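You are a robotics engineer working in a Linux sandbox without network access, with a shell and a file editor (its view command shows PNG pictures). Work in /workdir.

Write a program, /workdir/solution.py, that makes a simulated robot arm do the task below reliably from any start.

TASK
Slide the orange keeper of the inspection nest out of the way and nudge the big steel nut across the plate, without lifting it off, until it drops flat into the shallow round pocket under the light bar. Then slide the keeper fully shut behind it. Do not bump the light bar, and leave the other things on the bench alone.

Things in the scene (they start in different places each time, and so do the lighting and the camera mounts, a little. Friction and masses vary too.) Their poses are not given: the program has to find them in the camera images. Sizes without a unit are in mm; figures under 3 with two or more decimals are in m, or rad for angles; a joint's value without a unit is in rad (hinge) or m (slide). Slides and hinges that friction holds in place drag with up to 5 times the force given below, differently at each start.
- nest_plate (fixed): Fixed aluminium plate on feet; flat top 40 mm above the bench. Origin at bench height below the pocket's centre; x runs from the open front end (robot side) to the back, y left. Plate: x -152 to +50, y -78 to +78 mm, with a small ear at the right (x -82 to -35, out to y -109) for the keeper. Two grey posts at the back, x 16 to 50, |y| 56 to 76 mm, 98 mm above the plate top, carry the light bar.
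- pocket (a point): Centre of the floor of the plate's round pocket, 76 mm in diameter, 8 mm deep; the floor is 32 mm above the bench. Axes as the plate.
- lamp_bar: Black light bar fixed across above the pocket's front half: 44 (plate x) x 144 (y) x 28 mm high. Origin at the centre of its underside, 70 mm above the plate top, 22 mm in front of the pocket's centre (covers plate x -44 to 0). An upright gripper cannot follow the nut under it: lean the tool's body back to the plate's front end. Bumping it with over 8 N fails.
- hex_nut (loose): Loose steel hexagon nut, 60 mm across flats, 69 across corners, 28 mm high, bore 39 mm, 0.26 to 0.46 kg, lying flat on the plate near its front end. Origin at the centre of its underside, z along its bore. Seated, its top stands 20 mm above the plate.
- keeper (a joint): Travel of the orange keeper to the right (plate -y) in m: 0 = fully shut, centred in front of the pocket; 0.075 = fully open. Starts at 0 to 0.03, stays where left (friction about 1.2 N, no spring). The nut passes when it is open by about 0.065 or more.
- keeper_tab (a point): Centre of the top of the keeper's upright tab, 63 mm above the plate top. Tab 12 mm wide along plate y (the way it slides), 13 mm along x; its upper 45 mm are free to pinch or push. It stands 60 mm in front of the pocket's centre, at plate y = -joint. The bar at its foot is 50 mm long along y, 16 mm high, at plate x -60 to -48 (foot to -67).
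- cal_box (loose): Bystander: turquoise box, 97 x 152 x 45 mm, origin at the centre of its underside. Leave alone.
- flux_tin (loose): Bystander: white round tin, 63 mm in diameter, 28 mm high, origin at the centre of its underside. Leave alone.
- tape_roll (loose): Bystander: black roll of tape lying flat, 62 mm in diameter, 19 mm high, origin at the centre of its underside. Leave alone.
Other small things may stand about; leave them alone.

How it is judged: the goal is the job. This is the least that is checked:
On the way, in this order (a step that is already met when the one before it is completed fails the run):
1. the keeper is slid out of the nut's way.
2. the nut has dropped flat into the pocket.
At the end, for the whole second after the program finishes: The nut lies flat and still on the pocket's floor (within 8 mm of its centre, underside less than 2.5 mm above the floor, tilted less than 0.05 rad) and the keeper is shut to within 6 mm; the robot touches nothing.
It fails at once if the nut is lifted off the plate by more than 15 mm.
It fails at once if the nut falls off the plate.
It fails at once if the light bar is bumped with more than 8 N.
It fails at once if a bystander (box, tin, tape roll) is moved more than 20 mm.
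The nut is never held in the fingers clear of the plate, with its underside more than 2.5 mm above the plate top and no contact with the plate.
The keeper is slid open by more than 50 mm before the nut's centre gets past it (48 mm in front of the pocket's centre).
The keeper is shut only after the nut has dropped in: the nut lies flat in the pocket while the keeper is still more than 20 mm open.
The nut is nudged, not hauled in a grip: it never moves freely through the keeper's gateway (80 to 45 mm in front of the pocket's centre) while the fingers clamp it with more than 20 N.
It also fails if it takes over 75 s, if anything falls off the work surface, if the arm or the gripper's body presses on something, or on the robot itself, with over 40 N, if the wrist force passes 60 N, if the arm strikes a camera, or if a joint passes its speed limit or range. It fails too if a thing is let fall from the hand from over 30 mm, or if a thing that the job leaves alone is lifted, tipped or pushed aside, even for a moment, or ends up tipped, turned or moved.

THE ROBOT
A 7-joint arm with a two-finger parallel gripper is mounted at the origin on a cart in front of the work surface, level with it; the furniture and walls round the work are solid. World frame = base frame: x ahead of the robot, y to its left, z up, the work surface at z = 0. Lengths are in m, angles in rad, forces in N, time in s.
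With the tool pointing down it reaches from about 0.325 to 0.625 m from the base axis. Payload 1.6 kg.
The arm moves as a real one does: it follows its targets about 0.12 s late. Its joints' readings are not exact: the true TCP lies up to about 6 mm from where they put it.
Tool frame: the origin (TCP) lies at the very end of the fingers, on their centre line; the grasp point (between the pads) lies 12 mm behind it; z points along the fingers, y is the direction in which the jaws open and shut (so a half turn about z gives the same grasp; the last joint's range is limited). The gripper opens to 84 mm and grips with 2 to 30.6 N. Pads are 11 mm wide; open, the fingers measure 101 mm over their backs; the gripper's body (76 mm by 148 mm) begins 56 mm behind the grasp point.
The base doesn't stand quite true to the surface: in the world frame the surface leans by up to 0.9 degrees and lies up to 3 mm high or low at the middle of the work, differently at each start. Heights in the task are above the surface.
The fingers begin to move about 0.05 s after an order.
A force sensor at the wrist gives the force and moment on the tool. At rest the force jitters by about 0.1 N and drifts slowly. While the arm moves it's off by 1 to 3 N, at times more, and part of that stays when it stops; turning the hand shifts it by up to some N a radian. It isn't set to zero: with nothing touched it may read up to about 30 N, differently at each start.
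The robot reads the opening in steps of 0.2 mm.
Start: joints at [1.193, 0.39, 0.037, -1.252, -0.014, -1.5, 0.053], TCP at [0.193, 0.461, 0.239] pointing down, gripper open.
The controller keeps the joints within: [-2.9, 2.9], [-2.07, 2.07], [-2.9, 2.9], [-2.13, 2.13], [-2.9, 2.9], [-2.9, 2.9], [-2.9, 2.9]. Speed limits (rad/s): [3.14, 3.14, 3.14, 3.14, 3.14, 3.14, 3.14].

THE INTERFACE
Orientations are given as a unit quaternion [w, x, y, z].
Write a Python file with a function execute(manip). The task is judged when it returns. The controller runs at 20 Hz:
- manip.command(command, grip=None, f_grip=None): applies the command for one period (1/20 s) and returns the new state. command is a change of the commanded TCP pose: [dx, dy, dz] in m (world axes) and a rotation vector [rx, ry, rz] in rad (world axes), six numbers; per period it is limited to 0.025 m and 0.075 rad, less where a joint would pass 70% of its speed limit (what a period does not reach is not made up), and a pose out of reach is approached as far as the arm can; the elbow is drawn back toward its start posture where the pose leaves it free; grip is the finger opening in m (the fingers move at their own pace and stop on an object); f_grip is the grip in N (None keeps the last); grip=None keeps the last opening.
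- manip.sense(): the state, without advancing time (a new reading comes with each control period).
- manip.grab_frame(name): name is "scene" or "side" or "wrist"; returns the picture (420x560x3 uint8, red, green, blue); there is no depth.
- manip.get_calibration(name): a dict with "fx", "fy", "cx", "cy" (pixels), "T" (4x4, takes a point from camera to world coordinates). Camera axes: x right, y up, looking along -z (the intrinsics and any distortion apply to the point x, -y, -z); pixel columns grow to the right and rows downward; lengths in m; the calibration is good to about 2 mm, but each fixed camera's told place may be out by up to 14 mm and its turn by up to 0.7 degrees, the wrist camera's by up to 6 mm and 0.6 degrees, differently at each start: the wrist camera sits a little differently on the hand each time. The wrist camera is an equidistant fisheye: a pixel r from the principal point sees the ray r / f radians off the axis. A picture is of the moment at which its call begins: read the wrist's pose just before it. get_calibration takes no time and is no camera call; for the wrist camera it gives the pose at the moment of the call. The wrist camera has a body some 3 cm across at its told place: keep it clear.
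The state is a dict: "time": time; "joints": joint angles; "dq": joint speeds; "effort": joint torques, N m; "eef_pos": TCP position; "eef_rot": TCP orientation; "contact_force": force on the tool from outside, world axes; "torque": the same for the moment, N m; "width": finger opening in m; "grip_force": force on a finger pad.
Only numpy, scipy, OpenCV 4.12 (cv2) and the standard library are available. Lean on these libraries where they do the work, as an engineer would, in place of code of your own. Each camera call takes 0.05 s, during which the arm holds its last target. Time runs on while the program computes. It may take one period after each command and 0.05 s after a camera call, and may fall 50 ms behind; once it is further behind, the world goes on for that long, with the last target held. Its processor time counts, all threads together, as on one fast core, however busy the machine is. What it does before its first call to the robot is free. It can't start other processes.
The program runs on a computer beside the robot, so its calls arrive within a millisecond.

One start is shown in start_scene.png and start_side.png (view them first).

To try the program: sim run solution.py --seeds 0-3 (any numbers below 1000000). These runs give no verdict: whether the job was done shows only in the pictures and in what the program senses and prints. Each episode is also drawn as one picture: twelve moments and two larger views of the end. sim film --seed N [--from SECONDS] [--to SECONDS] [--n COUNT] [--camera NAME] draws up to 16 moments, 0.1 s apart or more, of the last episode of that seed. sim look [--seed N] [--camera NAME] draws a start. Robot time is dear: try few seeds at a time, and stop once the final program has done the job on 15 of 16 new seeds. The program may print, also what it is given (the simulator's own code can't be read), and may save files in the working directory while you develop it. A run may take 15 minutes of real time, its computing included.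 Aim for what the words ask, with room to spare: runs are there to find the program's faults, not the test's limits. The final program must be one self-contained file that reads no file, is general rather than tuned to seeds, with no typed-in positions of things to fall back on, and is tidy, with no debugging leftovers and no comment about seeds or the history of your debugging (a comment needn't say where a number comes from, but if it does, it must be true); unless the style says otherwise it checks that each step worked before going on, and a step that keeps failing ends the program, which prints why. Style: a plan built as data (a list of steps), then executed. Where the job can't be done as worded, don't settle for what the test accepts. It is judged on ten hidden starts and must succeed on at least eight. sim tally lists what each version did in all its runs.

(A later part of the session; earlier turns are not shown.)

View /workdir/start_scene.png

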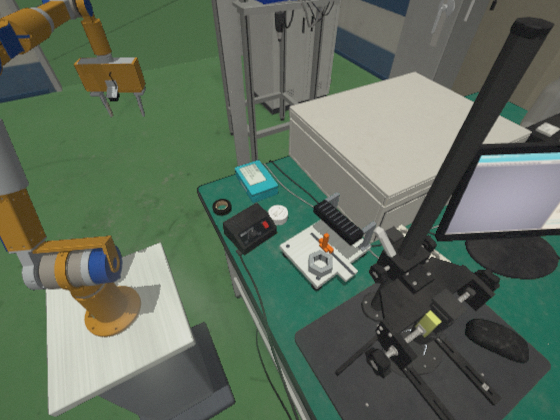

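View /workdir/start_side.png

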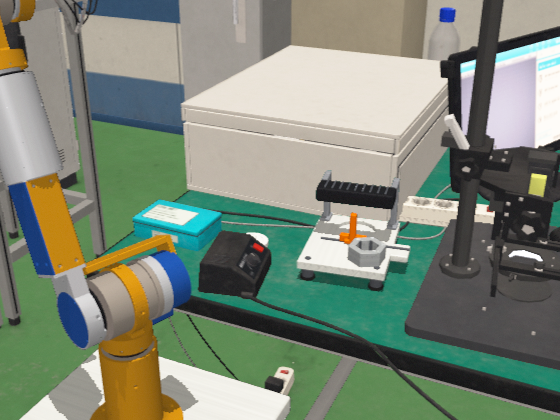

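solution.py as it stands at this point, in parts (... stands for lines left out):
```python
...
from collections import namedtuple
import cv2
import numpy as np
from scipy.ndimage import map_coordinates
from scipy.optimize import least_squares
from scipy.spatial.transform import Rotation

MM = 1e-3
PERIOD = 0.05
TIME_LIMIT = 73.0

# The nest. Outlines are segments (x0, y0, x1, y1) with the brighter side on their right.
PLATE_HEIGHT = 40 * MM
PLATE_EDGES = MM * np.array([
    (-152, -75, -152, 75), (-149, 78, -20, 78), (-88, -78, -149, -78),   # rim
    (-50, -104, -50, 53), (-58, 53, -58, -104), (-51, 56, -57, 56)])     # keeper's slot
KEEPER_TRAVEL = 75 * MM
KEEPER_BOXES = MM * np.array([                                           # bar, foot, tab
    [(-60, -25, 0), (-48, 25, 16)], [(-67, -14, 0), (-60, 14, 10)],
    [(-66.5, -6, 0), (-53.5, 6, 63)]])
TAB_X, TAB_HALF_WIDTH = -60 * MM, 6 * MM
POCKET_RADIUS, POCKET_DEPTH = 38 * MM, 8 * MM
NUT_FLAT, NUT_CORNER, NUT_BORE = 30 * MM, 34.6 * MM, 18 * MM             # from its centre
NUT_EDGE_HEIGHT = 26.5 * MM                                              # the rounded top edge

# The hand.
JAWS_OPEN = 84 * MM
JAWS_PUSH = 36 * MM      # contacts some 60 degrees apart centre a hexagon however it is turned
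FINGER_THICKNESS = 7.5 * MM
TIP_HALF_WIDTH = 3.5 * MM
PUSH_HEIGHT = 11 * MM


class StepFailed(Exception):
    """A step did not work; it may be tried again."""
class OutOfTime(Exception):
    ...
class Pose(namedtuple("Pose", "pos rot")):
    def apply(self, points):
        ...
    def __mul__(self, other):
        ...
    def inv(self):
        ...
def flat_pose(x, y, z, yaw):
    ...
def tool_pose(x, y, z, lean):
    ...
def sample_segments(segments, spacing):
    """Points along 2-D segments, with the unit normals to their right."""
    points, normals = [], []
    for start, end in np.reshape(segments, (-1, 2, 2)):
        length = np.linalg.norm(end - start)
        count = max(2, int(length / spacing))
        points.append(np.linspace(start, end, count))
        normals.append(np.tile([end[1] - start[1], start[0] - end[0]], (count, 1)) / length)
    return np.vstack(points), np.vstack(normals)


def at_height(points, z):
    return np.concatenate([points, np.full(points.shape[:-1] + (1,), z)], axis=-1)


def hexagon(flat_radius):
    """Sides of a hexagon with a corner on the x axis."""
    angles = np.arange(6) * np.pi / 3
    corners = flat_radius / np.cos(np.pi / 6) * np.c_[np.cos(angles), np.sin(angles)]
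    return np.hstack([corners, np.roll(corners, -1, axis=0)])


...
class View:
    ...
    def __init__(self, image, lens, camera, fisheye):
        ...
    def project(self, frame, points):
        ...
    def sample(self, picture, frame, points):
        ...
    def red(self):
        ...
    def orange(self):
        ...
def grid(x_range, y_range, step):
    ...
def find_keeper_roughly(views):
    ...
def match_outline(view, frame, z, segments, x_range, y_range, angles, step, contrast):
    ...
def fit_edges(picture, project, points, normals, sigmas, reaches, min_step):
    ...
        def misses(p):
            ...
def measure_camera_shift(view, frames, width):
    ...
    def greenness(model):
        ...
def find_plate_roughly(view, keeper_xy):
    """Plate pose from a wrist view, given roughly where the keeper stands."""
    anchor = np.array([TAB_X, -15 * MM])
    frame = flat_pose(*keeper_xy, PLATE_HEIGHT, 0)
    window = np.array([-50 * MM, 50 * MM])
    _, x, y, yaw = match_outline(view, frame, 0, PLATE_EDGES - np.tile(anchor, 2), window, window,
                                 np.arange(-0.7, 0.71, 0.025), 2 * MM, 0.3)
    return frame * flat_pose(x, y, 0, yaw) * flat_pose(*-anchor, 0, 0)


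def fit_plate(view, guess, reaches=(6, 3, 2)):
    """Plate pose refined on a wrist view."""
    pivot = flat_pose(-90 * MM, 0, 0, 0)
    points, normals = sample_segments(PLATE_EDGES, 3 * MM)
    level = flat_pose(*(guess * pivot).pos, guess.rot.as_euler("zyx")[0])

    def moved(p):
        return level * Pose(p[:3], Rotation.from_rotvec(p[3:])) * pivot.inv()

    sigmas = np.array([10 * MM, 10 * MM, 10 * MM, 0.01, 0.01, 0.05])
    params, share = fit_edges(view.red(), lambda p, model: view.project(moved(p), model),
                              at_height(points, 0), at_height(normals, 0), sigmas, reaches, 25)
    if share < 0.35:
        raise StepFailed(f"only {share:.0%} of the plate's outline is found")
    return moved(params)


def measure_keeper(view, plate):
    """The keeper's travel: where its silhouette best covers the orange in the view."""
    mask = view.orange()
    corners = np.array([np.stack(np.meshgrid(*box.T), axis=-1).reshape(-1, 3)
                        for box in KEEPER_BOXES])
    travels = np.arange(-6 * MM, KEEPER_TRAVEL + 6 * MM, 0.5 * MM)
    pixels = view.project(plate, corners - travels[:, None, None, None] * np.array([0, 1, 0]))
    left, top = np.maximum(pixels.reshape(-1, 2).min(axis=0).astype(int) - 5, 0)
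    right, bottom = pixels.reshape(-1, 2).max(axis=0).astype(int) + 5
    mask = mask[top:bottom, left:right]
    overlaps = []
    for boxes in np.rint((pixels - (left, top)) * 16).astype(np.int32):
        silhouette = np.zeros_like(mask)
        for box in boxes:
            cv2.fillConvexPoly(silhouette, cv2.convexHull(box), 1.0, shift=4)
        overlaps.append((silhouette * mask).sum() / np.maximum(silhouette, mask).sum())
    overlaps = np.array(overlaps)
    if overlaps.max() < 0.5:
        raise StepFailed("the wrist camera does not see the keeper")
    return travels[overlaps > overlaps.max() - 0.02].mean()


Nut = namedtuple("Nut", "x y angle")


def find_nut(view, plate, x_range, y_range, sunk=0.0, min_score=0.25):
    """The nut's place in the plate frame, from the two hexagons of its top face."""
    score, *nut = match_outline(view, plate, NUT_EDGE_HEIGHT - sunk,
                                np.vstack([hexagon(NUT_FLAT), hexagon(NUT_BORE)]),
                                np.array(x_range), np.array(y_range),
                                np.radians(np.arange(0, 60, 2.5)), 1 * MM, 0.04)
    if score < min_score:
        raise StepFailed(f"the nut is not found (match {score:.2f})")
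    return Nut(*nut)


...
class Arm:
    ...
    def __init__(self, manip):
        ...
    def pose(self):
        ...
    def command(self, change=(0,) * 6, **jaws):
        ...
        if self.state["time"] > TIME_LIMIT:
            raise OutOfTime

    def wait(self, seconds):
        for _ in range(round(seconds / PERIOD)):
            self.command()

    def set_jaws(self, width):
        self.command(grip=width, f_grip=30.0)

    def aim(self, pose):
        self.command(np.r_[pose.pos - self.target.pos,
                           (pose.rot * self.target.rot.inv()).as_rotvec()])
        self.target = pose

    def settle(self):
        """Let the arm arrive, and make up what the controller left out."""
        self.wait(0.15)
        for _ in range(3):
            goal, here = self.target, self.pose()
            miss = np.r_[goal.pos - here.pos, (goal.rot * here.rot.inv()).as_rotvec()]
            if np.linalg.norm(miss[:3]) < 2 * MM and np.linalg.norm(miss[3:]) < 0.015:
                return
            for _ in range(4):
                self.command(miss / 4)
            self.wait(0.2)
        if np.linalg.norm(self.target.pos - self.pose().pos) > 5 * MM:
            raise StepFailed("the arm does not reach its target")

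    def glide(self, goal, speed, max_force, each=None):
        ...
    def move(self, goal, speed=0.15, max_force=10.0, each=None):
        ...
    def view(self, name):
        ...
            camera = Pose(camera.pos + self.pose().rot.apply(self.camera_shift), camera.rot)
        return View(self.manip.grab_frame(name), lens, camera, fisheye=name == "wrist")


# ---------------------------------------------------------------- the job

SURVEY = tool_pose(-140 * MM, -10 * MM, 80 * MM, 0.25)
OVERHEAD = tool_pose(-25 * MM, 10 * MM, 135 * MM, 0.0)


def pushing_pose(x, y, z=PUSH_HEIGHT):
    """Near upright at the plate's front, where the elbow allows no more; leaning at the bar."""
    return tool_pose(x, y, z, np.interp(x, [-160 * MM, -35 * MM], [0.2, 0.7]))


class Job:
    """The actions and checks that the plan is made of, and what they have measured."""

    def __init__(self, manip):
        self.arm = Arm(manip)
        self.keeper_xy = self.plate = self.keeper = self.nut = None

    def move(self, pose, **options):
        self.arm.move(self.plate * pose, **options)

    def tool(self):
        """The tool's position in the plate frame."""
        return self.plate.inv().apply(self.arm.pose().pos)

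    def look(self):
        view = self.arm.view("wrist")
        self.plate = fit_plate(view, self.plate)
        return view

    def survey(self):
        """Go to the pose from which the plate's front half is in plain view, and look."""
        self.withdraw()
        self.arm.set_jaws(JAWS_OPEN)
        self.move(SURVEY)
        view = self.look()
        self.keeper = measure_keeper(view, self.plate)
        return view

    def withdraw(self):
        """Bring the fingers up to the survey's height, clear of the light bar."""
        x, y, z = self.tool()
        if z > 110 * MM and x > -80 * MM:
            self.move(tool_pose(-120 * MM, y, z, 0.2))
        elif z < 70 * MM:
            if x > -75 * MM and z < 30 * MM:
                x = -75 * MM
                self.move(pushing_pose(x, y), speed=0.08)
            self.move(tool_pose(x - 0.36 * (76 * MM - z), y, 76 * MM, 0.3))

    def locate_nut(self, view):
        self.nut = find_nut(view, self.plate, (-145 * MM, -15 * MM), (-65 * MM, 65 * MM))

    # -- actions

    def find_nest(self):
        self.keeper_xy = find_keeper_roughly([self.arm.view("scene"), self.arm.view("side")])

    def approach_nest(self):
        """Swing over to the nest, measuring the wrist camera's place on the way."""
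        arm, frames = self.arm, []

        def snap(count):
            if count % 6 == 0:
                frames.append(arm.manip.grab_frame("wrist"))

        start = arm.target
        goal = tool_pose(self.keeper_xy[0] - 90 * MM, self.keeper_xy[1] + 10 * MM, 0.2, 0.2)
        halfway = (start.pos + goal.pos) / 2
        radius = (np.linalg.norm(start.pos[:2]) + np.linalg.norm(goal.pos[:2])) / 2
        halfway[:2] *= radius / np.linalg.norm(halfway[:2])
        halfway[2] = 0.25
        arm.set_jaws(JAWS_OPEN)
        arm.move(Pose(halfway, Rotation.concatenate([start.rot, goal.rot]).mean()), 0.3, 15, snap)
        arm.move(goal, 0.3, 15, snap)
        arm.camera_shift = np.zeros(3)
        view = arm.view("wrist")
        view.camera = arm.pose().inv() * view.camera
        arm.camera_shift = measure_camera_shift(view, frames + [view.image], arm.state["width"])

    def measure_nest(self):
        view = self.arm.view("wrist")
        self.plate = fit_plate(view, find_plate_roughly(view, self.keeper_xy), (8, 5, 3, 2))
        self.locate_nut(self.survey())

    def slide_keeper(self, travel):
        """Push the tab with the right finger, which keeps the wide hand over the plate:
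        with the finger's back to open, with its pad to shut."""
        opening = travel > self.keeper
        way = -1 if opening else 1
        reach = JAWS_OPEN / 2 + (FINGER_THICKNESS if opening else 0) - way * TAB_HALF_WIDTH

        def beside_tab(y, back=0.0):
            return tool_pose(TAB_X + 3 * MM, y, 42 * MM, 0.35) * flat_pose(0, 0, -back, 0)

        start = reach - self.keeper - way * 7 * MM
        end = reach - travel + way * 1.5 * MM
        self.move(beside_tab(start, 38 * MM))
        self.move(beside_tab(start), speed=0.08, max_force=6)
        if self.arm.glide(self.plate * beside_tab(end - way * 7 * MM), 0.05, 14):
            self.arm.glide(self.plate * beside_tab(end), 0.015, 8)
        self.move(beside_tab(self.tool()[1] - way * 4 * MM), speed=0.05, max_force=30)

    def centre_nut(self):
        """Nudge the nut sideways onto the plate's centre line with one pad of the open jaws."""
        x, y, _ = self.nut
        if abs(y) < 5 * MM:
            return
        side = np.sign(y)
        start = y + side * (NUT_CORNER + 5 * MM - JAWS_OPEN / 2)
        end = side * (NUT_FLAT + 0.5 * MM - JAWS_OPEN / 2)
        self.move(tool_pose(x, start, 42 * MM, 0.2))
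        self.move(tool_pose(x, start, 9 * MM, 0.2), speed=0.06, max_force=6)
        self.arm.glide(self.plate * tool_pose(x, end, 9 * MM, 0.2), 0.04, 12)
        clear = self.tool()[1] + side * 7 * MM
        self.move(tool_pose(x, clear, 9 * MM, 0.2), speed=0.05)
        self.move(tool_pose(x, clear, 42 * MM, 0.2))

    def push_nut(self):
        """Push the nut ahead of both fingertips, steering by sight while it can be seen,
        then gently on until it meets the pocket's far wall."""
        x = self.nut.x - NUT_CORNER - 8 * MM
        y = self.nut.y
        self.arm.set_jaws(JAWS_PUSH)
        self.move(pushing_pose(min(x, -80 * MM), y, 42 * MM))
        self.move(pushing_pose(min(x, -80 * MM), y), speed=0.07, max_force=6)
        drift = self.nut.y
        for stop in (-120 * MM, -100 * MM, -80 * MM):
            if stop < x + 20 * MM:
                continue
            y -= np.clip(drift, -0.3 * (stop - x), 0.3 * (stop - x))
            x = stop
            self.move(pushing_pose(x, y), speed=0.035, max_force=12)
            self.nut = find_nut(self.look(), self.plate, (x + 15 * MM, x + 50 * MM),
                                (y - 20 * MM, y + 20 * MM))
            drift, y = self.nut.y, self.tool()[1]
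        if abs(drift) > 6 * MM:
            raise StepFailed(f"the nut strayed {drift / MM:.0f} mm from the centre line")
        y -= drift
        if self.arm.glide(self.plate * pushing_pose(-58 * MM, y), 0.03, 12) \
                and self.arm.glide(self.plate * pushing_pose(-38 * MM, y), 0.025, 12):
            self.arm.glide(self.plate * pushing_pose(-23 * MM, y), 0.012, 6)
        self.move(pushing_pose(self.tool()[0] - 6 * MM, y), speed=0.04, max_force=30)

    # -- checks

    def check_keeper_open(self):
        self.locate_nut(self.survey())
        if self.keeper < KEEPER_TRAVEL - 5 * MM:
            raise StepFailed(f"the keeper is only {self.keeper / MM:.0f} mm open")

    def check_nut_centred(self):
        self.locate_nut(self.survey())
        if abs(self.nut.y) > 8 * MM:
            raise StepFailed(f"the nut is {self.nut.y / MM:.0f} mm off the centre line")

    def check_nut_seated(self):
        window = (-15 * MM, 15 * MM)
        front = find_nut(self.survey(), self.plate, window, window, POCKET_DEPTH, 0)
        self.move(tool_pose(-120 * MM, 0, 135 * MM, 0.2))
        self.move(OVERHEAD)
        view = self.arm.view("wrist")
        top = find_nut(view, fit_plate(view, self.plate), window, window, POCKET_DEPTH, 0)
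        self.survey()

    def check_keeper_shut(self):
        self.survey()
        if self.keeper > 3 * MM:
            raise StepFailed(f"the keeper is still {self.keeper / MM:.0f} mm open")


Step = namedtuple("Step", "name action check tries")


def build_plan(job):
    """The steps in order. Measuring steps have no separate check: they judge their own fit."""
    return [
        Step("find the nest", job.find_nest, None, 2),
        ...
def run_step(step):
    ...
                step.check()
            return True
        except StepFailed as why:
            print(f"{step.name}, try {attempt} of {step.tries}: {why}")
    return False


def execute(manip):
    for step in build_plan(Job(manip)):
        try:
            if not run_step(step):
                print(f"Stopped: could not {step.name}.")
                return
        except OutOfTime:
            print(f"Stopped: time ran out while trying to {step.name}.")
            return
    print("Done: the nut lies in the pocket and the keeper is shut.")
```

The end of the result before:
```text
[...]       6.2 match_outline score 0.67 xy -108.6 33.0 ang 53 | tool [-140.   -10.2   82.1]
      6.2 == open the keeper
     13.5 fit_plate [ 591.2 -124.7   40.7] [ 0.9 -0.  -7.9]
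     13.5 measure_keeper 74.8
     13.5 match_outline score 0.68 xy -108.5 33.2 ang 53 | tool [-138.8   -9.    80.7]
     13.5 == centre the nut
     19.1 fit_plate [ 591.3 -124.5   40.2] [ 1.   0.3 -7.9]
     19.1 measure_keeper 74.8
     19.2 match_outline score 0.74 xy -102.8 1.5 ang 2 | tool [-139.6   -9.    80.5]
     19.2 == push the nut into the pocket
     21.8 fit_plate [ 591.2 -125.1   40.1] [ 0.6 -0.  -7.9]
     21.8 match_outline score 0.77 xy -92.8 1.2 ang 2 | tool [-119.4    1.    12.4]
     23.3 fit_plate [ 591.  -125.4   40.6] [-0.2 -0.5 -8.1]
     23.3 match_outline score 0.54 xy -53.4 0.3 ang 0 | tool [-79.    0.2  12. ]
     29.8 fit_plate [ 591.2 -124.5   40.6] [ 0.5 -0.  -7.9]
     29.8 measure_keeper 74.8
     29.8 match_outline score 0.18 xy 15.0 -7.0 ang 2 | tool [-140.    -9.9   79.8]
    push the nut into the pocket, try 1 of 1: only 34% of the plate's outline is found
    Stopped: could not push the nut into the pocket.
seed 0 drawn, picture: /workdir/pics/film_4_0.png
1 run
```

```bash
cd /workdir; cat > show.py <<'E'
import pickle,glob,sys,numpy as np,cv2
from scipy.spatial.transform import Rotation as Rot
np.set_printoptions(precision=1,suppress=True,linewidth=170)
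def load(i): return pickle.load(open(sorted(glob.glob('d/r_*'))[i],'rb'))
def trace(log,t0,t1,step=2):
    f0=None
    for s in [s for s in log if t0<=s['time']<=t1][::step]:
        R=Rot.from_quat(s['plate'][1]).inv();f0=s['contact_force'] if f0 is None else f0
        print('%.2f'%s['time'],R.apply(s['eef_pos']-s['plate'][0])*1e3,(s['eef_pos']-s['target'])*1e3,R.apply(s['contact_force']-f0),np.round(np.degrees(s['joints'])),'%.1f'%(s['width']*1e3))
def mont(ims,n=3,f='m.png'):
    ims=list(ims)+[ims[0]*0]*(-len(ims)%n)
    cv2.imwrite(f,np.vstack([np.hstack(ims[i:i+n]) for i in range(0,len(ims),n)])[...,::-1])
E
python3 -c "
from show import *
log,sh=load(-1);trace(log,20.5,28.5,3);trace(log,8,12,3);mont([s['im'] for s in sh[-6:]])"
```

View /workdir/m.png

View /workdir/pics/film_4_0.png

```text
20.51 [-144.8    2.8   14.5] [0.7 1.2 3.5] [0. 0. 0.] [  -7.   19.   -5. -110.    6.  -37.   -8.] 36.0
20.66 [-144.7    2.6   11.8] [0.9 1.  0.8] [0.4 0.2 0.2] [  -7.   19.   -5. -111.    6.  -36.   -8.] 36.0
20.81 [-144.1    2.7   11.8] [0.6 1.2 0.8] [-0.3  0.   0.6] [  -7.   19.   -5. -111.    6.  -36.   -8.] 36.0
20.96 [-140.5    2.2   11.8] [-0.9  1.2  0.8] [0.4 0.  0.7] [  -7.   19.   -5. -111.    6.  -35.   -8.] 36.0
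21.11 [-135.7    1.3   11.8] [-1.2  0.6  0.8] [0.6 0.2 0.9] [  -7.   19.   -5. -111.    7.  -34.   -9.] 36.0
21.26 [-130.7    0.7   11.8] [-1.4  0.3  0.8] [0.7 0.1 0.7] [  -7.   19.   -5. -111.    7.  -32.   -9.] 36.0
21.41 [-125.9    0.6   11.6] [-1.6  0.5  0.6] [-0.6  1.   1. ] [  -8.   20.   -5. -111.    7.  -31.  -10.] 36.0
21.56 [-121.     0.5   11.6] [-0.9  0.6  0.6] [-0.5  0.2  0.1] [  -8.   20.   -5. -111.    8.  -30.  -10.] 36.0
21.71 [-119.6    0.5   11.6] [0.5 0.4 0.6] [-0.5  0.1  0.2] [  -8.   20.   -5. -111.    8.  -29.  -10.] 36.0
21.91 [-118.9    1.1   12.4] [0.2 0.6 0.6] [-0.5  0.1  1. ] [  -8.   20.   -5. -111.    8.  -29.  -10.] 36.0
22.06 [-115.1    0.9   12.4] [-1.2  0.6  0.7] [-0.5  0.1  0.6] [  -8.   20.   -5. -111.    8.  -28.  -10.] 36.0
22.21 [-110.1    0.8   12.3] [-1.3  0.7  0.7] [-0.3  0.2 -0.1] [  -8.   20.   -4. -112.    9.  -26.  -11.] 36.0
22.36 [-104.8    0.9   12.2] [-1.3  0.8  0.7] [-0.8  0.8  0.5] [  -8.   20.   -4. -112.    9.  -25.  -11.] 36.0
22.51 [-99.6   0.8  12.1] [-1.3  0.8  0.8] [-0.6  0.4  0.7] [  -8.   21.   -4. -112.   10.  -23.  -12.] 36.0
22.66 [-94.4   0.7  12. ] [-1.3  0.8  0.8] [-0.8  0.   0.6] [  -8.   21.   -4. -112.   10.  -21.  -12.] 36.0
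22.81 [-89.1   0.6  11.9] [-1.2  0.7  0.8] [-0.8  0.4  0.4] [  -9.   21.   -3. -112.   11.  -20.  -13.] 36.0
22.96 [-83.9   0.5  11.8] [-1.2  0.7  0.8] [-1.1  0.2  0.2] [  -9.   21.   -3. -112.   11.  -18.  -13.] 36.0
23.11 [-79.9   0.4  11.8] [0.1 0.5 0.8] [-0.5  0.1  0.7] [  -9.   21.   -3. -113.   12.  -17.  -14.] 36.0
23.26 [-79.3   0.4  11.7] [0.8 0.4 0.7] [-0.7  0.2  0.6] [  -9.   21.   -3. -113.   12.  -17.  -14.] 36.0
23.46 [-78.    0.1  12. ] [-0.4  0.4  0.7] [-0.6  0.4  0.9] [  -9.   22.   -3. -113.   12.  -16.  -14.] 36.0
23.61 [-74.3   0.   11.9] [-1.   0.4  0.7] [-0.3 -0.1  0. ] [  -9.   22.   -3. -113.   12.  -15.  -14.] 36.0
23.76 [-69.9   0.5  11.8] [-0.9  0.8  0.7] [-0.5  0.4  0.6] [  -9.   22.   -2. -113.   13.  -13.  -15.] 36.0
23.91 [-65.5   0.6  11.8] [-0.9  0.9  0.7] [-0.2 -0.   0.4] [ -10.   22.   -2. -113.   13.  -12.  -15.] 36.0
24.06 [-61.2   0.6  11.7] [-0.9  0.8  0.7] [-0.7  0.2 -0.3] [ -10.   23.   -2. -113.   13.  -10.  -15.] 36.0
24.21 [-57.8   0.5  11.7] [0.2 0.6 0.7] [-0.3  0.1  0.6] [ -10.   23.   -1. -114.   14.   -9.  -16.] 36.0
24.36 [-56.4   0.5  11.8] [-0.2  0.6  0.8] [-0.7  0.1  0.8] [ -10.   23.   -1. -114.   14.   -8.  -16.] 36.0
24.51 [-52.9   0.4  11.9] [-0.5  0.6  0.9] [-0.9 -0.1  1.1] [ -11.   23.   -0. -114.   14.   -7.  -16.] 36.0
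24.66 [-49.    0.3  12.2] [-0.3  0.4  1.1] [-0.8  0.6  1.6] [ -11.   23.    0. -114.   14.   -6.  -17.] 36.0
24.81 [-45.4   0.5  11.9] [-0.4  0.6  0.9] [-0.6  0.3  0.7] [ -12.   23.    1. -114.   15.   -5.  -17.] 36.0
24.96 [-41.9   0.5  11.6] [-0.7  0.7  0.6] [-0.5  0.2  0.4] [ -13.   24.    2. -114.   15.   -3.  -18.] 36.0
25.11 [-38.5   0.3  11.5] [-0.5  0.5  0.5] [-0.1  0.1 -0. ] [ -14.   24.    3. -114.   15.   -2.  -18.] 36.0
25.26 [-37.5   0.3  11.5] [0.3 0.3 0.5] [-0.2 -0.1  0.4] [ -14.   24.    3. -114.   15.   -2.  -18.] 36.0
25.41 [-37.3   0.3  10.6] [-1.3  0.6 -0.4] [-0.4  0.4  1. ] [ -14.   24.    3. -114.   15.   -2.  -18.] 36.0
25.56 [-35.5   0.3  10.7] [-1.2  0.5 -0.3] [-0.4  0.1  0.4] [ -14.   24.    3. -114.   15.   -2.  -18.] 36.0
25.71 [-33.2   0.1  11. ] [-0.7  0.3  0. ] [-0.7  0.1  0.7] [ -14.   25.    3. -114.   15.   -2.  -18.] 36.0
25.86 [-31.1   0.3  11.3] [-0.3  0.4  0.3] [-0.5  0.1  0.6] [ -14.   25.    3. -113.   15.   -2.  -18.] 36.0
26.01 [-29.1   0.3  11.6] [0.  0.4 0.6] [-0.3 -0.2  0.8] [ -14.   25.    3. -113.   15.   -2.  -18.] 36.0
26.16 [-27.4   0.3  11.6] [-0.   0.4  0.6] [ 0.  -0.5 -0.1] [ -14.   25.    3. -113.   15.   -2.  -18.] 36.0
26.31 [-25.6   1.1  11.6] [0.2 1.2 0.6] [-0.3 -0.4  0.1] [ -14.   25.    3. -113.   15.   -2.  -18.] 36.0
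26.46 [-23.9   1.1  11.6] [0.1 1.2 0.6] [-0.6 -0.   0.5] [ -14.   25.    3. -112.   15.   -2.  -18.] 36.0
26.61 [-22.6   1.   11.6] [0.6 1.  0.6] [-0.4 -0.1  0.4] [ -14.   26.    3. -112.   15.   -2.  -18.] 36.0
26.76 [-22.3   0.7  11.7] [3.5 0.3 0.8] [ 0.2 -0.2  0.2] [ -14.   26.    3. -112.   15.   -2.  -18.] 36.0
26.91 [-26.2   0.3  11. ] [2.4 0.1 0. ] [-0.2  0.5  0.4] [ -14.   25.    4. -113.   15.   -1.  -18.] 36.0
27.06 [-27.3   0.5  11.3] [1.4 0.4 0.3] [0.3 0.3 0.5] [ -14.   25.    4. -113.   15.   -1.  -18.] 36.0
27.21 [-29.    0.6  11.7] [3.5 0.2 0.7] [-0.1  0.   0.6] [ -14.   25.    3. -113.   15.   -2.  -18.] 36.0
27.36 [-38.5   0.3  11.7] [ 5.5 -0.6  0.7] [-0.1  0.1  0.4] [ -12.   24.    2. -113.   15.   -4.  -17.] 36.0
27.51 [-50.3   0.5  11.5] [ 5.4 -0.5  0.5] [0.8 0.8 1.5] [ -10.   23.   -1. -113.   14.   -7.  -16.] 36.0
27.66 [-62.2   0.8  11.2] [ 5.  -0.3  0.3] [0.2 0.5 0.8] [  -9.   23.   -3. -113.   13.  -11.  -15.] 36.0
27.81 [-72.2   0.9  11.2] [2.8 0.  0.2] [0.2 0.4 1.1] [  -7.   22.   -4. -113.   13.  -13.  -14.] 36.0
27.96 [-75.    0.9  11. ] [0.1 0.4 0. ] [-0.  -0.   0.5] [  -7.   22.   -4. -113.   12.  -14.  -14.] 36.0
28.11 [-75.5   1.   11.3] [ 0.1  0.5 -1. ] [0.1 0.1 0.3] [  -7.   22.   -5. -113.   12.  -14.  -14.] 36.0
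28.26 [-78.1   1.2  18.4] [ 1.6  0.4 -5.5] [-0.9  0.  -0. ] [  -6.   21.   -6. -112.   11.  -18.  -12.] 36.0
28.41 [-83.5   1.5  35.6] [ 3.3  0.5 -7.9] [-0.4 -0.8  0.9] [  -4.   20.   -8. -109.    9.  -25.  -10.] 36.0
8.01 [-57.3  46.3  42.5] [-0.3  0.3  0.5] [0. 0. 0.] [  2.  25.  -9. -97.   6. -38.  -2.] 84.0
8.16 [-57.1  46.2  42.1] [-0.   0.2  0.1] [0.1 0.2 0.1] [  2.  25.  -9. -97.   6. -38.  -1.] 84.0
8.31 [-57.2  42.9  41.5] [ 0.3  3.1 -0.5] [-0.1  0.1  0.1] [  1.  25.  -8. -97.   6. -38.  -2.] 84.0
8.46 [-57.   37.6  41. ] [ 0.7  5.3 -0.9] [-1.   3.1  2.8] [ -0.  25.  -8. -97.   6. -38.  -3.] 84.0
8.61 [-57.1  31.3  41. ] [ 0.8  6.5 -0.9] [-0.4  2.5  0.8] [ -1.  25.  -8. -97.   6. -38.  -4.] 84.0
8.76 [-57.3  22.6  40.9] [ 0.4  5.3 -1. ] [1.5 3.6 0.2] [ -3.  25.  -7. -97.   7. -38.  -5.] 84.0
8.91 [-57.5  14.2  40.9] [ 0.1  4.5 -1. ] [ 2.3  2.6 -0.4] [ -4.  25.  -7. -97.   7. -38.  -6.] 84.0
9.06 [-57.6   6.5  41. ] [-0.1  4.3 -0.9] [ 1.9  2.8 -1.2] [ -5.  25.  -7. -97.   7. -38.  -7.] 84.0
9.21 [-57.9  -1.4  41.2] [-0.3  3.9 -0.7] [ 1.9  2.4 -2.2] [ -6.  25.  -6. -97.   7. -38.  -9.] 84.0
9.36 [-58.1  -9.1  41.5] [-0.6  3.7 -0.5] [ 2.   3.6 -2.4] [ -8.  25.  -6. -97.   8. -38. -10.] 84.0
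9.51 [-58.2 -14.   41.7] [-1.2  0.2 -0.3] [ 1.2  2.8 -2.5] [ -8.  25.  -6. -97.   8. -38. -10.] 84.0
9.66 [-58.  -14.9  41.8] [-0.8  1.  -0.2] [ 0.3  2.4 -1.3] [ -9.  25.  -5. -97.   8. -38. -10.] 84.0
9.81 [-58.  -16.9  41.8] [-0.9  1.1 -0.2] [-0.5  2.6 -1.3] [ -9.  25.  -5. -97.   8. -38. -10.] 84.0
9.96 [-58.  -19.   41.8] [-0.9  1.1 -0.2] [-1.2  2.6 -1.4] [ -9.  25.  -5. -97.   8. -38. -11.] 84.0
10.11 [-58.  -20.8  41.8] [-1.   0.3 -0.2] [-1.6  3.1 -1.5] [-10.  25.  -5. -97.   8. -38. -11.] 84.0
10.26 [-57.9 -21.   41.8] [-1.2 -2.  -0.2] [-1.5  2.7 -1.5] [-10.  25.  -5. -97.   7. -38. -11.] 84.0
10.41 [-56.8 -21.   42.6] [-0.4 -4.2  0.6] [-0.6  1.2 -0.5] [-10.  25.  -5. -97.   7. -38. -10.] 84.0
10.56 [-56.2 -20.8  43.4] [ 0.2 -4.1  1.4] [0.  0.3 0.1] [-10.  25.  -5. -97.   7. -38. -10.] 84.0
10.71 [-55.7 -18.   43.5] [ 1.1 -1.4  1.5] [ 0.2 -0.2  0.3] [-10.  25.  -5. -97.   7. -38. -10.] 84.0
10.86 [-55.9 -13.9  42.6] [1.4 2.7 0.6] [-0.   0.1  0. ] [-10.  25.  -4. -97.   7. -38. -10.] 84.0
11.01 [-56.9 -12.5  41.6] [ 0.7  4.3 -0.4] [ 0.3  0.2 -0.4] [-10.  25.  -4. -97.   7. -38. -10.] 84.0
11.16 [-57.5 -13.4  41.2] [-0.   3.5 -0.7] [-0.4  0.3 -0.4] [-10.  25.  -4. -97.   7. -38. -10.] 84.0
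11.31 [-57.9 -15.4  41.1] [-0.7  1.5 -0.9] [-0.2 -0.1 -0.3] [-10.  25.  -4. -97.   7. -38. -10.] 84.0
11.46 [-58.6 -16.4  41.2] [-1.   0.5 -2.1] [ 0.7 -0.1 -0.5] [-10.  25.  -4. -97.   7. -38. -10.] 84.0
11.61 [-63.7 -16.   47.1] [-1.2  0.6 -8.5] [-0.3 -0.3 -0.4] [-10.  24.  -4. -97.   6. -40. -10.] 84.0
11.76 [-69.1 -15.9  63.6] [-0.1  0.1 -8.3] [ 0.2 -0.4  0.7] [-10.  23.  -4. -96.   6. -44.  -9.] 84.0
11.91 [-72.1 -15.9  73.1] [-1.5  0.1 -2.9] [0.6 0.1 0.5] [-10.  22.  -4. -95.   5. -46.  -9.] 84.0
```

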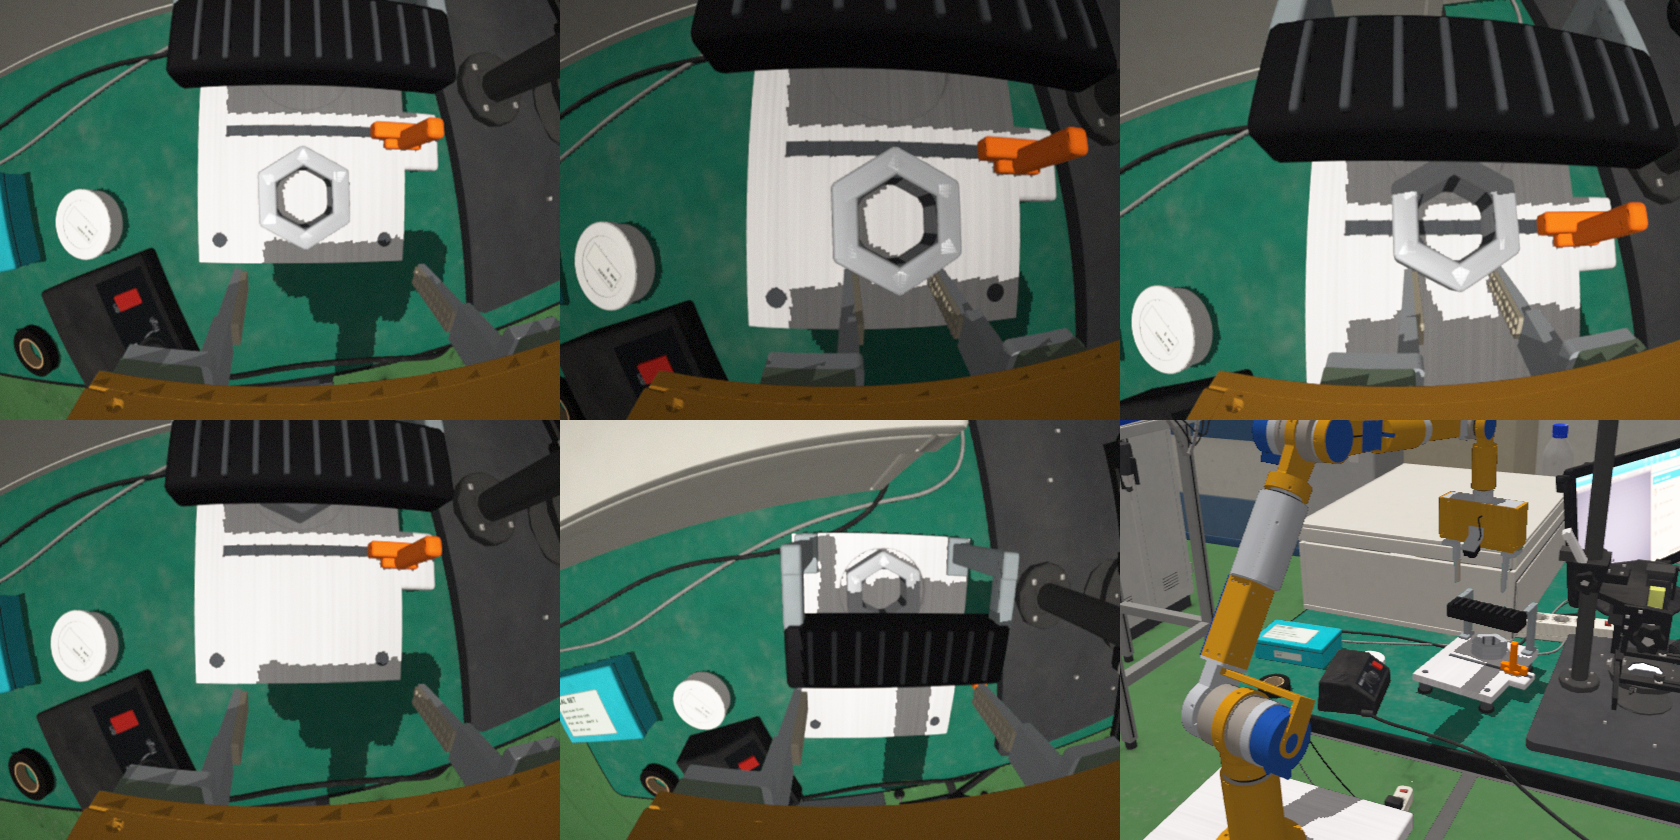

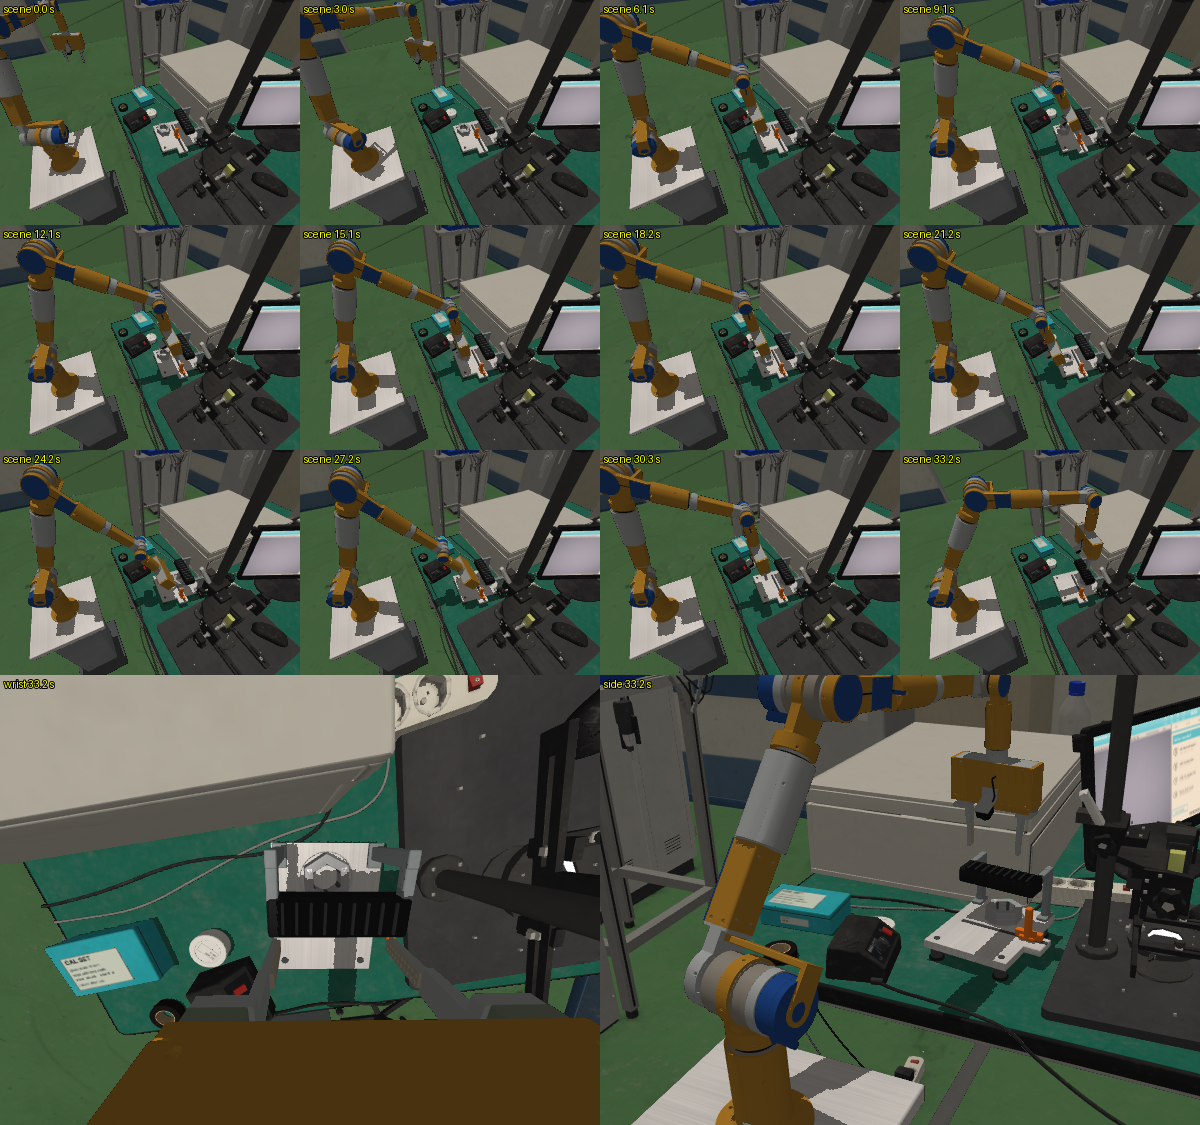

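```bash
cd /workdir; python3 - <<'E'
s=open('solution.py').read()
def rep(a,b):
    global s
    assert s.count(a)==1,a
    s=s.replace(a,b)
def between(a,b,new):
    global s
    i=s.index(a);j=s.index(b,i);s=s[:i]+new+s[j:]
between('# The nest.','KEEPER_TRAVEL','''
def polygon(sides, corner_radius, centre=(0, 0)):
    """Sides (x0, y0, x1, y1) of a regular polygon, anticlockwise from a corner on the x axis."""
    angles = np.arange(sides) * 2 * np.pi / sides
    corners = centre + corner_radius * np.c_[np.cos(angles), np.sin(angles)]
    return np.hstack([corners, np.roll(corners, -1, axis=0)])


# The nest. Edges are segments (x0, y0, x1, y1) with the brighter side on their right.
PLATE_HEIGHT = 40 * MM
BOLT_HEADS = MM * np.vstack([polygon(8, 5.5, (-135, y)) for y in (-61.5, 61.5)])
EDGES_FROM_FRONT = np.vstack([BOLT_HEADS, MM * np.array([
    (-152, -75, -152, 75), (-149, 78, -20, 78), (-88, -78, -149, -78),   # rim
    (-50, -104, -50, 53), (-58, 53, -58, -104), (-51, 56, -57, 56)])])   # keeper's slot
EDGES_FROM_ABOVE = np.vstack([BOLT_HEADS, MM * np.array([
    (-152, -75, -152, 75), (-105, -78, -149, -78), (50, 40, 50, -48)])])
''')
between('def hexagon','# ------','')
rep('''POCKET_RADIUS, POCKET_DEPTH = 38 * MM, 8 * MM
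NUT_FLAT, NUT_CORNER, NUT_BORE = 30 * MM, 34.6 * MM, 18 * MM             # from its centre
''','''POCKET_DEPTH = 8 * MM
NUT_FLAT, NUT_CORNER = 30 * MM, 34.6 * MM                                # from its centre
NUT_EDGES = np.vstack([polygon(6, NUT_CORNER), polygon(6, 20.8 * MM)])   # outline and bore
''')
rep('''frame, 0, PLATE_EDGES - np.tile(anchor, 2), window, window,
                                 np.arange''','''frame, 0, EDGES_FROM_FRONT - np.tile(anchor, 2),
                                 window, window, np.arange''')
rep('def fit_plate(view, guess, reaches=(6, 3, 2)):','def fit_plate(view, guess, edges=EDGES_FROM_FRONT, reaches=(6, 3, 2)):')
rep('sample_segments(PLATE_EDGES, 3 * MM)','sample_segments(edges, 3 * MM)')
rep('''        points.append(np.linspace(start, end, count))''','''        points.append(start + (np.arange(count)[:, None] + 0.5) / count * (end - start))''')
rep('''count = max(2, int(length / spacing))''','''count = int(np.ceil(length / spacing))''')
rep('''NUT_EDGE_HEIGHT - sunk,
                                np.vstack([hexagon(NUT_FLAT), hexagon(NUT_BORE)]),
''','''NUT_EDGE_HEIGHT - sunk, NUT_EDGES,
''')
rep('min_score=0.25','min_score=0.15')
rep("self.keeper_xy), (8, 5, 3, 2))","self.keeper_xy),\n                               reaches=(8, 5, 3, 2))")
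between('    def settle','    def glide','''    def miss(self):
        here = self.pose()
        return np.r_[self.target.pos - here.pos, (self.target.rot * here.rot.inv()).as_rotvec()]

    def settle(self):
        """Let the arm arrive, and make up what the controller left out."""
        for count in range(40):
            self.command()
            miss = self.miss()
            slack = 1.5 * MM if count < 10 else 2.5 * MM
            if count and np.linalg.norm(miss[:3]) < slack and np.linalg.norm(miss[3:]) < 0.015:
                return
            if count % 14 == 13:
                for _ in range(4):
                    self.command(miss / 4)
        if np.linalg.norm(self.miss()[:3]) > 5 * MM:
            raise StepFailed("the arm does not reach its target")

''')
between('    def wait','    def set_jaws','')
rep('OVERHEAD = tool_pose(-25 * MM, 10 * MM, 135 * MM, 0.0)','''OVERHEAD_HEIGHT = 130 * MM
GATEWAY_X = -80 * MM     # of the fingertips, when the nut stands in the keeper's gateway''')
rep("[-160 * MM, -35 * MM], [0.2, 0.7]","[-160 * MM, -28 * MM], [0.2, 0.73]")
rep('''        self.keeper_xy = self.plate = self.keeper = self.nut = None
''','''        self.keeper_xy = self.plate = self.keeper = self.nut = None
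        self.lead = None     # the nut's centre relative to the fingertips that push it
''')
between('    def withdraw','    # -- actions','''    def withdraw(self):
        """Bring the fingers clear of the light bar, the nut and the keeper."""
        x, y, z = self.tool()
        if z > 110 * MM and x > -80 * MM:
            self.move(tool_pose(-130 * MM, 10 * MM, z, 0.2))
        elif z < 70 * MM:
            if x > GATEWAY_X and z < 30 * MM:
                x = GATEWAY_X
                self.move(pushing_pose(x, y), speed=0.08)
            self.move(tool_pose(x - 0.36 * (76 * MM - z), y, 76 * MM, 0.3))

    def survey_nut(self):
        self.nut = find_nut(self.survey(), self.plate, (-145 * MM, -15 * MM), (-65 * MM, 65 * MM))

    def lower_behind_nut(self, x, y):
        self.arm.set_jaws(JAWS_PUSH)
        self.move(pushing_pose(x, y, 42 * MM))
        self.move(pushing_pose(x, y), speed=0.07, max_force=6)

''')
rep('self.locate_nut(self.survey())\n\n    def slide','self.survey_nut()\n\n    def slide')
s=s.replace('self.locate_nut(self.survey())','self.survey_nut()')
between('    def push_nut','    # -- checks','''    def push_nut_to_gateway(self):
        """Push the nut ahead of both fingertips in short legs, steering it by sight."""
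        x, y = min(self.nut.x - NUT_CORNER - 8 * MM, GATEWAY_X), self.nut.y
        self.lower_behind_nut(x, y)
        x = min(self.nut.x - NUT_FLAT, GATEWAY_X)
        legs = max(1, int(np.ceil((GATEWAY_X - x) / (22 * MM))))
        leg = (GATEWAY_X - x) / legs
        for _ in range(legs):
            x += leg
            y -= np.clip(self.nut.y, -0.3 * leg, 0.3 * leg)
            self.move(pushing_pose(x, y), speed=0.035, max_force=12)
            self.nut = find_nut(self.look(), self.plate, (x + 15 * MM, x + 50 * MM),
                                (y - 20 * MM, y + 20 * MM))
            self.lead = np.array(self.nut[:2]) - self.tool()[:2]
            y = self.tool()[1]

    def push_nut_into_pocket(self):
        """Push on under the light bar, gently at the end, up to the pocket's far wall."""
        end = min(3 * MM - self.lead[0], -20 * MM)
        y = -self.lead[1]
        if self.arm.glide(self.plate * pushing_pose(-58 * MM, y), 0.03, 12) \\
                and self.arm.glide(self.plate * pushing_pose(end - 12 * MM, y), 0.025, 12):
            self.arm.glide(self.plate * pushing_pose(end, y), 0.012, 6)
        self.move(pushing_pose(self.tool()[0] - 8 * MM, y), speed=0.04, max_force=30)

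    def return_to_gateway(self):
        """Get ready for another, slightly longer push into the pocket."""
        self.survey()
        self.lower_behind_nut(GATEWAY_X - 10 * MM, -self.lead[1])
        self.lead[0] -= 3 * MM

''')
between('    def check_nut_seated','    def check_keeper_shut','''    def check_nut_in_gateway(self):
        if abs(self.nut.y) > 6 * MM or self.lead[0] > NUT_CORNER + 5 * MM:
            raise StepFailed(f"the nut strayed to ({self.nut.x / MM:.0f}, {self.nut.y / MM:.0f}) mm")

    def check_nut_seated(self):
        """Look down behind the light bar from two places; parallax gives the nut's height."""
        self.withdraw()
        self.move(tool_pose(-110 * MM, 10 * MM, OVERHEAD_HEIGHT, 0.2))
        window, nuts, slopes = (-20 * MM, 20 * MM), [], []
        for y in (10 * MM, 105 * MM):
            self.move(tool_pose(-25 * MM, y, OVERHEAD_HEIGHT, 0.0))
            view = self.arm.view("wrist")
            plate = fit_plate(view, self.plate, EDGES_FROM_ABOVE)
            nuts.append(find_nut(view, plate, window, window, sunk=POCKET_DEPTH))
            _, eye_y, eye_z = plate.inv().apply(view.camera.pos)
            slopes.append(eye_y / (eye_z - NUT_EDGE_HEIGHT + POCKET_DEPTH))
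        x, y, _ = nuts[0]
        proud = (nuts[0].y - nuts[1].y) / (slopes[1] - slopes[0])
        print(f"The nut is at ({x / MM:.1f}, {y / MM:.1f}) mm, {proud / MM:.1f} mm above its seat.")
        if np.hypot(x, y) > 7 * MM or x < -1 * MM or proud > 2.5 * MM:
            raise StepFailed("the nut does not lie flat in the pocket")

''')
between('Step = namedtuple','def execute','''Step = namedtuple("Step", "name action check before_retry tries", defaults=(None, None, 3))


def build_plan(job):
    """The steps in order. Measuring steps have no separate check: they judge their own fit."""
    return [
        Step("find the nest", job.find_nest),
        Step("approach the nest", job.approach_nest),
        Step("measure plate, keeper and nut", job.measure_nest),
        Step("open the keeper", job.open_keeper, job.check_keeper_open, job.survey),
        Step("centre the nut", job.centre_nut, job.check_nut_centred, job.survey_nut),
        Step("push the nut to the gateway", job.push_nut_to_gateway, job.check_nut_in_gateway,
             job.survey_nut),
        Step("push the nut into the pocket", job.push_nut_into_pocket, job.check_nut_seated,
             job.return_to_gateway),
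        Step("shut the keeper", job.shut_keeper, job.check_keeper_shut, job.survey),
    ]


def run_step(step):
    for attempt in range(1, step.tries + 1):
        try:
            if attempt > 1 and step.before_retry:
                step.before_retry()
            step.action()
            if step.check:
                step.check()
            return True
        except StepFailed as why:
            print(f"{step.name}, try {attempt} of {step.tries}: {why}")
    return False


''')
rep('''    def slide_keeper(self, travel):''','''    def open_keeper(self):
        self.slide_keeper(opening=True)

    def shut_keeper(self):
        self.survey()
        self.slide_keeper(opening=False)

    def slide_keeper(self, opening):''')
rep('''        opening = travel > self.keeper
        way = -1 if opening else 1
''','''        travel, way = (KEEPER_TRAVEL, -1) if opening else (0.0, 1)
''')
rep('job.check_keeper_shut, job.survey)','job.check_keeper_shut)')
rep("FINGER_THICKNESS = 7.5","FINGER_THICKNESS = 7")
open('solution.py','w').write(s)
E
sim run dev.py --seeds 1-2
```

```text
seed 1: ran (41.2 s)
  peaks (forces smoothed over 0.04 s; joint_speed as a share of its limit): {'wrist_N': 4.23, 'joint_speed': 0.28}
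  printed:
      0.0 == find the nest
      0.1 == approach the nest
      5.3 measure_camera_shift [ 1.5  3.4 -0.6]
      5.3 == measure plate, keeper and nut
      5.3 match_outline score 0.56 xy 0.0 18.0 ang 9 | tool 
      5.3 fit_plate [584.7 -91.5  38.4] [0.1 0.8 9.1]
      6.4 fit_plate [584.8 -91.9  37.2] [-0.   1.1  9. ]
      6.4 measure_keeper 16.3
      6.4 match_outline score 0.66 xy -116.5 -6.5 ang 58 | tool [-140.5  -10.5   81.6]
      6.4 == open the keeper
     12.8 fit_plate [584.9 -91.6  36.4] [0.1 1.6 9.1]
     12.8 measure_keeper 75.0
     12.8 match_outline score 0.67 xy -116.8 -6.5 ang 58 | tool [-140.7  -10.2   80.1]
     12.8 == centre the nut
     17.2 fit_plate [585.  -91.8  37.5] [0.2 1.1 9. ]
     17.2 measure_keeper 74.8
     17.2 match_outline score 0.69 xy -116.5 0.6 ang 0 | tool [-139.7  -10.3   80.4]
     17.2 == push the nut to the gateway
     19.9 fit_plate [585.1 -91.6  36.7] [-0.   1.   9.1]
     19.9 match_outline score 0.75 xy -103.5 -0.2 ang 58 | tool [-130.6   -0.3   11.8]
     20.6 fit_plate [585.  -91.8  36.8] [-0.   0.9  9.1]
     20.6 match_outline score 0.74 xy -86.9 -0.2 ang 58 | tool [-113.4   -0.3   11.2]
     21.4 fit_plate [585.  -92.   37.1] [-0.1  0.9  9. ]
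     21.4 match_outline score 0.68 xy -70.7 0.3 ang 58 | tool [-97.   -0.2  10.8]
     22.2 fit_plate [584.8 -92.   37.5] [-0.5  0.4  9. ]
     22.2 match_outline score 0.62 xy -54.1 -0.4 ang 58 | tool [-80.2  -0.8  11.2]
     22.2 == push the nut into the pocket
     29.8 fit_plate [585.9 -92.2  40.4] [0.4 0.1 8.9]
     29.8 match_outline score 0.44 xy 2.6 0.6 ang 2 | tool [-24.5  10.3 131.3]
     30.9 fit_plate [586.3 -90.8  39.6] [0.  0.2 9.3]
     30.9 match_outline score 0.40 xy 1.6 0.4 ang 2 | tool [-25.5 104.5 130.1]
    The nut is at (2.6, 0.6) mm, 0.7 mm above its seat.
     30.9 == shut the keeper
     33.1 fit_plate [585.  -91.6  36.5] [-0.1  1.5  9.1]
     33.1 measure_keeper 75.0
     39.9 fit_plate [585.  -91.6  36.8] [0.1 1.3 9.1]
     39.9 measure_keeper 0.0
    Done: the nut lies in the pocket and the keeper is shut.
seed 2: ran (59.15 s, 0.15 s of it while the program computed)
  peaks (forces smoothed over 0.04 s; joint_speed as a share of its limit): {'wrist_N': 7.99, 'joint_speed': 0.31}
  printed:
      0.0 == find the nest
      0.1 == approach the nest
      5.2 measure_camera_shift [ 3.4 -1.3 -2. ]
      5.2 == measure plate, keeper and nut
      5.3 match_outline score 0.62 xy 6.6 -8.0 ang -7 | tool 
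      5.3 fit_plate [ 572.3 -126.6   36.1] [ 0.1  0.9 -7. ]
      6.4 fit_plate [ 572.1 -125.7   35.4] [ 0.2  0.6 -7. ]
      6.4 measure_keeper 8.8
      6.4 match_outline score 0.70 xy -112.5 18.5 ang 50 | tool [-139.2  -10.6   82.5]
      6.4 == open the keeper
     13.1 fit_plate [ 572.2 -125.8   36.6] [ 0.2  0.2 -7.1]
     13.1 measure_keeper 68.0
     13.1 match_outline score 0.70 xy -112.4 18.5 ang 50 | tool [-139.2  -10.7   80.3]
    open the keeper, try 1 of 3: the keeper is only 68 mm open
     13.7 fit_plate [ 572.3 -125.7   36.3] [ 0.2  0.3 -7. ]
     13.7 measure_keeper 68.3
     18.8 fit_plate [ 572.2 -125.8   36.4] [ 0.3  0.2 -7.1]
     18.8 measure_keeper 71.3
     18.8 match_outline score 0.71 xy -112.5 18.5 ang 50 | tool [-139.6  -10.1   80.5]
     18.8 == centre the nut
     23.6 fit_plate [ 572.3 -125.7   36.1] [ 0.2  0.4 -7. ]
     23.6 measure_keeper 71.5
     23.7 match_outline score 0.74 xy -107.6 -0.5 ang 58 | tool [-140.7  -10.    79.5]
     23.7 == push the nut to the gateway
     26.4 fit_plate [ 572.1 -125.4   35.6] [ 0.4  0.3 -7.1]
     26.4 match_outline score 0.77 xy -92.6 -0.2 ang 58 | tool [-118.7   -0.5   11.5]
     27.2 fit_plate [ 571.9 -125.2   36.2] [-0.5 -0.1 -7.2]
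     27.2 match_outline score 0.71 xy -73.3 -0.9 ang 58 | tool [-99.1  -1.2  11.5]
     28.1 fit_plate [ 571.7 -125.7   37.5] [-0.3 -0.7 -7.5]
     28.1 match_outline score 0.64 xy -54.6 -0.1 ang 58 | tool [-80.2  -0.5  10.5]
     28.1 == push the nut into the pocket
     35.5 fit_plate [ 572.9 -125.3   37.5] [ 0.  -0.  -6.8]
     35.5 match_outline score 0.48 xy 1.5 -1.7 ang 58 | tool [-24.5  10.1 131.4]
     36.6 fit_plate [ 572.9 -125.1   37.1] [ 0.2  0.2 -6.9]
     36.6 match_outline score 0.46 xy 1.5 -2.0 ang 0 | tool [-25.4 104.2 130.7]
    The nut is at (1.5, -1.7) mm, 0.7 mm above its seat.
     36.6 == shut the keeper
     38.9 fit_plate [ 572.1 -125.8   36.4] [ 0.2  0.2 -7.1]
     38.9 measure_keeper 71.5
     45.6 fit_plate [ 572.1 -125.7   35.8] [ 0.3  0.5 -7. ]
     45.6 measure_keeper 8.0
    shut the keeper, try 1 of 3: the keeper is still 8 mm open
     46.3 fit_plate [ 572.2 -125.7   36. ] [ 0.1  0.4 -7. ]
     46.3 measure_keeper 8.3
     51.7 fit_plate [ 572.1 -125.7   36.1] [ 0.3  0.4 -7. ]
     51.7 measure_keeper 5.3
    shut the keeper, try 2 of 3: the keeper is still 5 mm open
     52.4 fit_plate [ 572.2 -125.8   36.3] [ 0.2  0.3 -7. ]
     52.4 measure_keeper 5.3
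     57.8 fit_plate [ 572.2 -125.7   36.4] [ 0.2  0.3 -7. ]
     57.8 measure_keeper 5.3
    shut the keeper, try 3 of 3: the keeper is still 5 mm open
    Stopped: could not shut the keeper.
seed 1 drawn, picture: /workdir/pics/film_6_1.png
seed 2 drawn, picture: /workdir/pics/film_6_2.png
2 run
```

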